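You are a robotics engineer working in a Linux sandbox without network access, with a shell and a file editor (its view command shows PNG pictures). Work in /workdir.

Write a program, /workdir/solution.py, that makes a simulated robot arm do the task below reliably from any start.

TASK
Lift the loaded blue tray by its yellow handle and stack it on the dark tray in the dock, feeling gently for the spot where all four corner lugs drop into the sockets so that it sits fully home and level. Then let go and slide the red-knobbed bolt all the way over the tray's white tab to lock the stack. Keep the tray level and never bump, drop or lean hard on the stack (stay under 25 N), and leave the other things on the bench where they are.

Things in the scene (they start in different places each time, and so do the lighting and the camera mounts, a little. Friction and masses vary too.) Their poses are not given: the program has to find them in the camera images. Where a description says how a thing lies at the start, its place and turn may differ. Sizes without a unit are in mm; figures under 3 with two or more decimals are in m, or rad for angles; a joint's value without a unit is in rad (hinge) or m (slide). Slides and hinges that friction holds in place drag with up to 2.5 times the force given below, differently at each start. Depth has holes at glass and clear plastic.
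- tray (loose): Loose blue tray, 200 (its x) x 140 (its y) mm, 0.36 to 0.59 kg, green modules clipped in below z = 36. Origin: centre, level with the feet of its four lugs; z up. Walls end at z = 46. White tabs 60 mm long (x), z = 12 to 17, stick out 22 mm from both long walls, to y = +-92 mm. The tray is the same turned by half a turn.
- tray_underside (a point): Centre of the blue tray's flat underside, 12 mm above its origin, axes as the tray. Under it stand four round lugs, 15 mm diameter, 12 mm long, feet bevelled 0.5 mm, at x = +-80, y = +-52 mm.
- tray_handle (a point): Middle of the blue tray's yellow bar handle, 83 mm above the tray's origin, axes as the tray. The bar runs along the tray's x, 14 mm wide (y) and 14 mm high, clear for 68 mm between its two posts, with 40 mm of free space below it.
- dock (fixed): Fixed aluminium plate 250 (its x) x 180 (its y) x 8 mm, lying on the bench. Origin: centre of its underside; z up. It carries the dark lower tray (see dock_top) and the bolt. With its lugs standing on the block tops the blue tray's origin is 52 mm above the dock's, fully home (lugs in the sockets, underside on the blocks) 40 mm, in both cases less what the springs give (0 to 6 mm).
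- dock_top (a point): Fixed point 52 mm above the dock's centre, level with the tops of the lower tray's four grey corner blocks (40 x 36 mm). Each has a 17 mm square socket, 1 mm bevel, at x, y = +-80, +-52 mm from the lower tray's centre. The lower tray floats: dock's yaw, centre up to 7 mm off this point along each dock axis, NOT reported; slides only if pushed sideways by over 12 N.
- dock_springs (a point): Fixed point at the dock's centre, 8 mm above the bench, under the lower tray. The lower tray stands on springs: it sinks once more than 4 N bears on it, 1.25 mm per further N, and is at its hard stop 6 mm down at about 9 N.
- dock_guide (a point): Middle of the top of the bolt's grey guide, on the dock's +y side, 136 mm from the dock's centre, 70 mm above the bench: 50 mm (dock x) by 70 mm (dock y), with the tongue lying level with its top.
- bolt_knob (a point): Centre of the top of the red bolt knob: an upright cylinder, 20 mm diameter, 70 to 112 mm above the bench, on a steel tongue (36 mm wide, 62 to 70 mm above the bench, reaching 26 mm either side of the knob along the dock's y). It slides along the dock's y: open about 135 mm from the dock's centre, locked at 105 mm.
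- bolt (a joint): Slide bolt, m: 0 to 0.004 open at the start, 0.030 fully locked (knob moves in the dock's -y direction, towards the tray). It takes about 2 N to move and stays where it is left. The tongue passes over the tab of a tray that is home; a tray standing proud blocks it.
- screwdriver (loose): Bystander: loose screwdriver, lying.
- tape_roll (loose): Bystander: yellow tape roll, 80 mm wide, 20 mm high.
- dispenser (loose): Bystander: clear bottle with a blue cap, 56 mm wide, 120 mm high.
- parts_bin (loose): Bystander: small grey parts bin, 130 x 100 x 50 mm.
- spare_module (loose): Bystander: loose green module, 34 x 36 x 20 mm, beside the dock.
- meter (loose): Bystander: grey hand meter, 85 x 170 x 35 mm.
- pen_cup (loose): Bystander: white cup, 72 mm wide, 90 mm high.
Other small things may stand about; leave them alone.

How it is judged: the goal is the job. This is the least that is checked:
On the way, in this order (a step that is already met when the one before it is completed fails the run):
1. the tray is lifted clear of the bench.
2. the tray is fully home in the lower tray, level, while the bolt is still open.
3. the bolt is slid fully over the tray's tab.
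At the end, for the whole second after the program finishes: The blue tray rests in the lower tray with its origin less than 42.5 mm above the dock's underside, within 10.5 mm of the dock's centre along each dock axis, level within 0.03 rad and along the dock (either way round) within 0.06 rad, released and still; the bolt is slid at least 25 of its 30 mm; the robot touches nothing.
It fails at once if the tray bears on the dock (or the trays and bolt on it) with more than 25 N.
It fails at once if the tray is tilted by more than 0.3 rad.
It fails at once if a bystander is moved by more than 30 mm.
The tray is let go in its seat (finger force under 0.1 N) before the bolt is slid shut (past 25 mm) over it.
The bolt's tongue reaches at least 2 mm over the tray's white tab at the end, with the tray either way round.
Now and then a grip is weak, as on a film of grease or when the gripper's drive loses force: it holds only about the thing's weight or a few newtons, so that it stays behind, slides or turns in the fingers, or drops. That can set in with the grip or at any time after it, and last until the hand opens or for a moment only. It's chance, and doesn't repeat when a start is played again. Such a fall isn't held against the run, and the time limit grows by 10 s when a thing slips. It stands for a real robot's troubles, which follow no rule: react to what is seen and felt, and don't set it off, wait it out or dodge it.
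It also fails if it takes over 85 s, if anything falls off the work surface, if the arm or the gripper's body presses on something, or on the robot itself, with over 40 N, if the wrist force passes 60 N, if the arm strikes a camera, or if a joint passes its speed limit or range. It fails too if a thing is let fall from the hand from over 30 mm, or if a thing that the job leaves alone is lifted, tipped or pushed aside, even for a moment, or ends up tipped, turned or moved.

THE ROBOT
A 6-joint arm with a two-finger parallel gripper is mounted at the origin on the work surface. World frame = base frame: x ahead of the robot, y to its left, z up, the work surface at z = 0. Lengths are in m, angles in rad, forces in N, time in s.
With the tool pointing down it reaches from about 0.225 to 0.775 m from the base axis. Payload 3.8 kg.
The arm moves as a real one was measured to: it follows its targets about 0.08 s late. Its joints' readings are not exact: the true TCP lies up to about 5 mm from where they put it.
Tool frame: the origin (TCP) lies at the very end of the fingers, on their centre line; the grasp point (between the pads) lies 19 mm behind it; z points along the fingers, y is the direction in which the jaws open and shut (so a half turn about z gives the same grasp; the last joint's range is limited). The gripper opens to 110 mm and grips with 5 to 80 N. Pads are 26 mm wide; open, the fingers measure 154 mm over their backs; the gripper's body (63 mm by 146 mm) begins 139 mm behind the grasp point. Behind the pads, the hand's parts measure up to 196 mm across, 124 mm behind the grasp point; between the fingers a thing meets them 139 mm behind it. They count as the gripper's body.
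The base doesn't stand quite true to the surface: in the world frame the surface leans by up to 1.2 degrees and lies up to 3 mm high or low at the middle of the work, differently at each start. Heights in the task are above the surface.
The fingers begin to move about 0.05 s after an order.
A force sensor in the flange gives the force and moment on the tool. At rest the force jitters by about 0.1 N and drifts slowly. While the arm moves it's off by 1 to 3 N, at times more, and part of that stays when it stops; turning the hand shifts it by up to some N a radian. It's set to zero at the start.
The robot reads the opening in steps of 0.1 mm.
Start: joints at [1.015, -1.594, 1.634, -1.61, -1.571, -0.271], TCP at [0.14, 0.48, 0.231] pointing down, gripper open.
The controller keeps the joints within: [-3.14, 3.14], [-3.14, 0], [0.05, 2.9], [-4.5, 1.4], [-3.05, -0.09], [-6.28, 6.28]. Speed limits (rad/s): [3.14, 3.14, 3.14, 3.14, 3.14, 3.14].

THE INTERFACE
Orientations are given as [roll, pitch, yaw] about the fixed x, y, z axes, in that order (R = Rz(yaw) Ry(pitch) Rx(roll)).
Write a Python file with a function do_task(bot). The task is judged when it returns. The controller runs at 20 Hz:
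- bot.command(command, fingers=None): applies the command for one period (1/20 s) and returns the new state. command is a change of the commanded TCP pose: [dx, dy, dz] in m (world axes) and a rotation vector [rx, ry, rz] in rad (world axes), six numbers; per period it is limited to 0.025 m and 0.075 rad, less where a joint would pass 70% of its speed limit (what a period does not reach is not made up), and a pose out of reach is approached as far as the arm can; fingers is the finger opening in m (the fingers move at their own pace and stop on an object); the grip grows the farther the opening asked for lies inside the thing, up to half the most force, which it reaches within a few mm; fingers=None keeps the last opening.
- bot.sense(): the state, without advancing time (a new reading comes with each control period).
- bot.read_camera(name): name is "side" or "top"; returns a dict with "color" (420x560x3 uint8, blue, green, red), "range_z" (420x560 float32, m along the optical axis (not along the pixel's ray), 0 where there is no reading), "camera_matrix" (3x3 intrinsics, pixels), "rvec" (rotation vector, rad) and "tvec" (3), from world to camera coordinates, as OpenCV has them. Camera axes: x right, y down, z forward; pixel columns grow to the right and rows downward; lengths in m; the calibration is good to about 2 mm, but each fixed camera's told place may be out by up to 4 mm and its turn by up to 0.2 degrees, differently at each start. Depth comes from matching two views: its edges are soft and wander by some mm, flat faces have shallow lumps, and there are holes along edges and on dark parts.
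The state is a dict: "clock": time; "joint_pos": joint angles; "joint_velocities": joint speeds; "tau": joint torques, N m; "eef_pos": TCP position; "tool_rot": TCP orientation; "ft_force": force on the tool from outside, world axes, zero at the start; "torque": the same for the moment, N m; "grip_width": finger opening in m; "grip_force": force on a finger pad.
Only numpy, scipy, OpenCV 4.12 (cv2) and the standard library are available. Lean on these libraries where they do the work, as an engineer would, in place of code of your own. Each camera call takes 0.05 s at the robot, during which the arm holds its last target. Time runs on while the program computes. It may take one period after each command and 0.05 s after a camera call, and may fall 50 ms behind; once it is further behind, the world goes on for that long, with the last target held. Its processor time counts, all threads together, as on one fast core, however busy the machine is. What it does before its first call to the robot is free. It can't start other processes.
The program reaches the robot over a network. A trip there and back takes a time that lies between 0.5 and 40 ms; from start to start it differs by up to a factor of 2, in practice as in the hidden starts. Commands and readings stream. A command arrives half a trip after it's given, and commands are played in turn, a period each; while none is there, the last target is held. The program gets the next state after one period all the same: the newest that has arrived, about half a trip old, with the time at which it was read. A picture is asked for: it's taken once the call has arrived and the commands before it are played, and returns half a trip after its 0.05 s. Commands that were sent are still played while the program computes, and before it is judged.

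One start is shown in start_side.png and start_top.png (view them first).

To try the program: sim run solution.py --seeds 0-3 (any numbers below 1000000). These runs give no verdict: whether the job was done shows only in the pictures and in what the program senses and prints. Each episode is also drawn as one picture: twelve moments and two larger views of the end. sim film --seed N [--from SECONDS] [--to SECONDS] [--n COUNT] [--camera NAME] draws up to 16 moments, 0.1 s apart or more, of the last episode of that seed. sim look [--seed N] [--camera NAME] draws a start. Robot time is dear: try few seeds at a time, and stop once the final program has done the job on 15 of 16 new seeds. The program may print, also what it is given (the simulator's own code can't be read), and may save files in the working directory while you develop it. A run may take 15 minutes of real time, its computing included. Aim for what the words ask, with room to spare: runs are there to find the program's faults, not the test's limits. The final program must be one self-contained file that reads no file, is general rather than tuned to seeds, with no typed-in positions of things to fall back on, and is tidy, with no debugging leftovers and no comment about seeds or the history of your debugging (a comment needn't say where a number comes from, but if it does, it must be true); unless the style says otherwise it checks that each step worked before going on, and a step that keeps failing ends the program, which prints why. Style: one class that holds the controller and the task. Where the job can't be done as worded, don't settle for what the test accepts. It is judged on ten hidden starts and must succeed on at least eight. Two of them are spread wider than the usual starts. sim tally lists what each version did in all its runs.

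View /workdir/start_side.png

View /workdir/start_top.png

```bash
cd /workdir; ls -la; sim --help; sim run --help; sim look --help; sim film --help; nproc; python3 -c "import cv2,scipy,numpy;print(cv2.__version__,scipy.__version__,numpy.__version__)"; python3 -c "import matplotlib"
```

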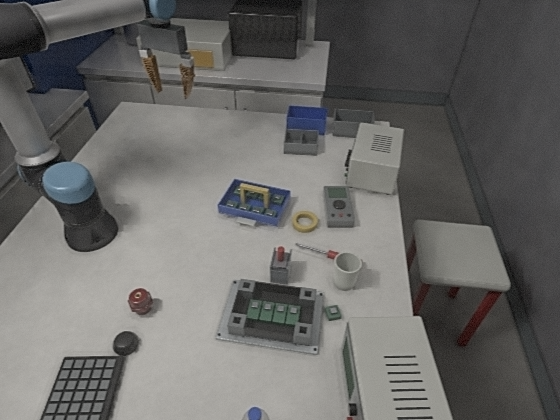

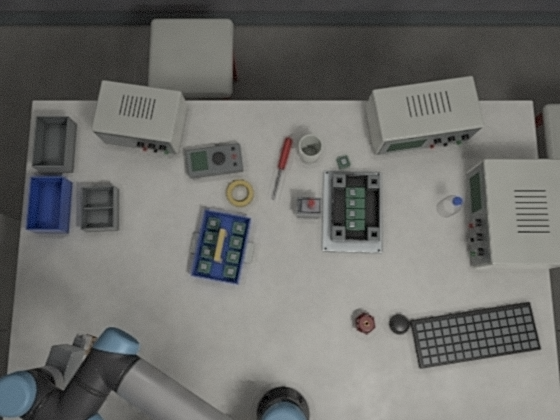

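```text
total 652
drwxr-xr-x  3 agent agent   4096 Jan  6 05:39 .
drwxr-xr-x 23 root  root    4096 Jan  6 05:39 ..
drwxr-xr-x  2 agent agent   4096 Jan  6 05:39 pics
-rw-r--r--  1 agent agent 332594 Jan  1  1970 start_side.png
-rw-r--r--  1 agent agent 316870 Jan  1  1970 start_top.png
usage: sim [-h] {run,look,film,tally} ...

positional arguments:
  {run,look,film,tally}

options:
  -h, --help            show this help message and exit
usage: sim run [-h] [--seeds SEEDS] [--film] program

positional arguments:
  program

options:
  -h, --help     show this help message and exit
  --seeds SEEDS
  --film
usage: sim look [-h] [--seed SEED] [--camera CAMERA]

options:
  -h, --help       show this help message and exit
  --seed SEED
  --camera CAMERA
usage: sim film [-h] [--seed SEED] [--from START] [--to STOP] [--n N]
                [--camera CAMERA]

options:
  -h, --help       show this help message and exit
  --seed SEED
  --from START
  --to STOP
  --n N
  --camera CAMERA
4
4.12.0 1.16.1 2.3.5
Traceback (most recent call last):
  File "<string>", line 1, in <module>
    import matplotlib
ModuleNotFoundError: No module named 'matplotlib'
```

```bash
cd /workdir; mkdir -p data; cat > cap.py <<'E'
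import numpy as np, pickle, time
def do_task(bot):
    s=bot.sense(); print(s)
    d={'state':s,'top':[],'side':[]}
    for i in range(5):
        for c in ('top','side'): d[c].append(bot.read_camera(c))
    print(bot.sense()['clock'])
    pickle.dump(d,open('/workdir/data/cap_%d.pkl'%time.time_ns(),'wb'))
E
time sim run cap.py --seeds 0-7; ls -la data pics; sim tally
```

```text
seed 0: ran (1.82 s)
  peaks (forces smoothed over 0.04 s; joint_speed as a share of its limit): {'wrist_N': 0.03, 'joint_speed': 0.0}
  printed:
    {'clock': 0.0, 'joint_pos': array([ 1.014696, -1.594296,  1.633812, -1.610304, -1.5708  , -0.271308]), 'joint_velocities': array([ 0.00108439, -0.0001145 , -0.00213404, -0.00070494, -0.00147373,
           -0.00079813]), 'tau': array([ 9.02650420e-03, -2.39712599e+01, -2.45066994e+01, -2.78671873e+00,
           -2.16867910e-02,  6.30905544e-03]), 'eef_pos': array([0.14047355, 0.4798565 , 0.23109558]), 'tool_rot': array([-3.14159135e+00, -9.00659955e-06, -1.85558865e+00]), 'ft_force': array([0., 0., 0.]), 'torque': array([-8.92328145e-05, -1.25553421e-03,  7.59485700e-04]), 'grip_force': 0.0, 'grip_width': 0.11045200000000001}
    0.5167
seed 1: ran (1.82 s)
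  peaks (forces smoothed over 0.04 s; joint_speed as a share of its limit): {'wrist_N': 0.03, 'joint_speed': 0.0}
  printed:
    {'clock': 0.0, 'joint_pos': array([ 1.014696, -1.594296,  1.6338  , -1.610304, -1.5708  , -0.271296]), 'joint_velocities': array([-0.00031137,  0.00031212, -0.00151325, -0.00067591,  0.00228967,
            0.00160682]), 'tau': array([-4.76574319e-01, -2.31795868e+01, -2.45656613e+01, -2.83416308e+00,
           -2.33577127e-02,  1.46637664e-02]), 'eef_pos': array([0.14047581, 0.47986014, 0.23110148]), 'tool_rot': array([-3.14158813e+00,  2.55450898e-06, -1.85560065e+00]), 'ft_force': array([0., 0., 0.]), 'torque': array([0.01455236, 0.00970101, 0.00548349]), 'grip_force': 0.0, 'grip_width': 0.11045200000000001}
    0.5167
seed 2: ran (1.82 s)
  peaks (forces smoothed over 0.04 s; joint_speed as a share of its limit): {'wrist_N': 0.02, 'joint_speed': 0.0}
  printed:
    {'clock': 0.0, 'joint_pos': array([ 1.014708, -1.594296,  1.6338  , -1.610304, -1.5708  , -0.271296]), 'joint_velocities': array([-0.00037688, -0.00103178,  0.00109862,  0.00094111,  0.00077952,
           -0.00130257]), 'tau': array([ 1.25870811e-01, -2.41918010e+01, -2.44905524e+01, -2.77527591e+00,
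           -1.54324393e-02, -1.13308561e-02]), 'eef_pos': array([0.14047006, 0.47986182, 0.23110148]), 'tool_rot': array([-3.14158813e+00,  2.55450898e-06, -1.85558865e+00]), 'ft_force': array([0., 0., 0.]), 'torque': array([-0.0002234 ,  0.00211414,  0.00159426]), 'grip_force': 0.0, 'grip_width': 0.11045200000000001}
    0.5167
seed 3: ran (1.82 s)
  peaks (forces smoothed over 0.04 s; joint_speed as a share of its limit): {'wrist_N': 0.04, 'joint_speed': 0.0}
  printed:
    {'clock': 0.0, 'joint_pos': array([ 1.014708, -1.594296,  1.6338  , -1.610304, -1.570788, -0.271296]), 'joint_velocities': array([-0.00094732,  0.0010768 ,  0.00059067,  0.00035895, -0.0004262 ,
           -0.00103693]), 'tau': array([ 5.71133333e-01, -2.42873048e+01, -2.44851072e+01, -2.75278488e+00,
            3.96639335e-02, -2.24232672e-03]), 'eef_pos': array([0.14046658, 0.47986399, 0.23110148]), 'tool_rot': array([ 3.14158562e+00,  5.77027209e-06, -1.85558865e+00]), 'ft_force': array([0., 0., 0.]), 'torque': array([-0.01145626,  0.00179437,  0.0087334 ]), 'grip_force': 0.0, 'grip_width': 0.11045200000000001}
    0.525
seed 4: ran (1.82 s)
  peaks (forces smoothed over 0.04 s; joint_speed as a share of its limit): {'wrist_N': 0.02, 'joint_speed': 0.0}
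  printed:
    {'clock': 0.0, 'joint_pos': array([ 1.014708, -1.594296,  1.6338  , -1.610292, -1.5708  , -0.271296]), 'joint_velocities': array([-0.00029032,  0.00043019, -0.00072555, -0.00055937, -0.0011479 ,
            0.00055165]), 'tau': array([-3.46504134e-01, -2.32282727e+01, -2.45776585e+01, -2.82961761e+00,
           -3.92380455e-02, -8.58561265e-03]), 'eef_pos': array([0.14046789, 0.47985834, 0.23110028]), 'tool_rot': array([-3.14159135e+00, -9.00658386e-06, -1.85558865e+00]), 'ft_force': array([0., 0., 0.]), 'torque': array([ 0.00203225, -0.00380099,  0.01778675]), 'grip_force': 0.0, 'grip_width': 0.11045200000000001}
    0.525
seed 5: ran (1.82 s)
  peaks (forces smoothed over 0.04 s; joint_speed as a share of its limit): {'wrist_N': 0.04, 'joint_speed': 0.0}
  printed:
    {'clock': 0.0, 'joint_pos': array([ 1.014708, -1.594308,  1.6338  , -1.610304, -1.5708  , -0.271308]), 'joint_velocities': array([ 6.72294221e-04,  2.01359813e-03, -1.41108869e-03, -1.35718999e-03,
           -4.13213245e-04, -8.41075267e-05]), 'tau': array([ 1.80017908e-02, -2.42641527e+01, -2.45059855e+01, -2.75950355e+00,
           -4.70042219e-02,  7.32921155e-03]), 'eef_pos': array([0.14046962, 0.47986113, 0.23110726]), 'tool_rot': array([-3.14158491e+00,  1.41155089e-05, -1.85557665e+00]), 'ft_force': array([0., 0., 0.]), 'torque': array([-0.01711781, -0.00602052, -0.00146039]), 'grip_force': 0.0, 'grip_width': 0.11045200000000001}
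    0.525
seed 6: ran (1.82 s)
  peaks (forces smoothed over 0.04 s; joint_speed as a share of its limit): {'wrist_N': 0.04, 'joint_speed': 0.0}
  printed:
    {'clock': 0.0, 'joint_pos': array([ 1.014696, -1.594308,  1.6338  , -1.610304, -1.5708  , -0.271296]), 'joint_velocities': array([-0.0008274 ,  0.0017883 , -0.0001169 , -0.00077846, -0.00069949,
            0.00045542]), 'tau': array([-4.11406970e-01, -2.34264396e+01, -2.45575117e+01, -2.80251100e+00,
           -2.53631595e-02,  7.06651804e-03]), 'eef_pos': array([0.14047538, 0.47985944, 0.23110726]), 'tool_rot': array([-3.14158491e+00,  1.41156018e-05, -1.85560065e+00]), 'ft_force': array([0., 0., 0.]), 'torque': array([ 0.00211724, -0.01145551,  0.00789899]), 'grip_force': 0.0, 'grip_width': 0.11045200000000001}
    0.5167
seed 7: ran (1.82 s)
  peaks (forces smoothed over 0.04 s; joint_speed as a share of its limit): {'wrist_N': 0.03, 'joint_speed': 0.0}
  printed:
    {'clock': 0.0, 'joint_pos': array([ 1.014696, -1.594296,  1.6338  , -1.610304, -1.5708  , -0.271308]), 'joint_velocities': array([-0.00077276,  0.00018441,  0.00091827, -0.00102556,  0.00241799,
           -0.00143766]), 'tau': array([ 2.94825721e-01, -2.44036521e+01, -2.44839884e+01, -2.72558877e+00,
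           -1.74550905e-02, -2.18357851e-02]), 'eef_pos': array([0.14047581, 0.47986014, 0.23110148]), 'tool_rot': array([-3.14158813e+00,  2.55445470e-06, -1.85558865e+00]), 'ft_force': array([0., 0., 0.]), 'torque': array([ 0.01349945, -0.00470534, -0.0124641 ]), 'grip_force': 0.0, 'grip_width': 0.11045200000000001}
    0.525
8 run
data:
total 128680
drwxr-xr-x 2 agent agent     4096 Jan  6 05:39 .
drwxr-xr-x 4 agent agent     4096 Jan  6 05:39 ..
-rw-r--r-- 1 agent agent 16468052 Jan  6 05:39 cap_1799213979858409362.pkl
-rw-r--r-- 1 agent agent 16468052 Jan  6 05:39 cap_1799213980144808813.pkl
-rw-r--r-- 1 agent agent 16468052 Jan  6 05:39 cap_1799213980149672952.pkl
-rw-r--r-- 1 agent agent 16468052 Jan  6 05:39 cap_1799213980158028835.pkl
-rw-r--r-- 1 agent agent 16468052 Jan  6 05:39 cap_1799213985841231451.pkl
-rw-r--r-- 1 agent agent 16468052 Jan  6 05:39 cap_1799213985936501651.pkl
-rw-r--r-- 1 agent agent 16468052 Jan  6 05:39 cap_1799213986199603794.pkl
-rw-r--r-- 1 agent agent 16468052 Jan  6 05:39 cap_1799213986276384865.pkl

pics:
total 8
drwxr-xr-x 2 agent agent 4096 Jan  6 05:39 .
drwxr-xr-x 4 agent agent 4096 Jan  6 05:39 ..
version 1, cap.py: 8 runs, on seeds 0-7; peak wrist force 0 N, highest fall 0 mm, largest shift of a thing to be left alone 0 mm
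The program as it stands hasn't run.

real	0m12.524s
user	0m0.028s
sys	0m0.000s
```

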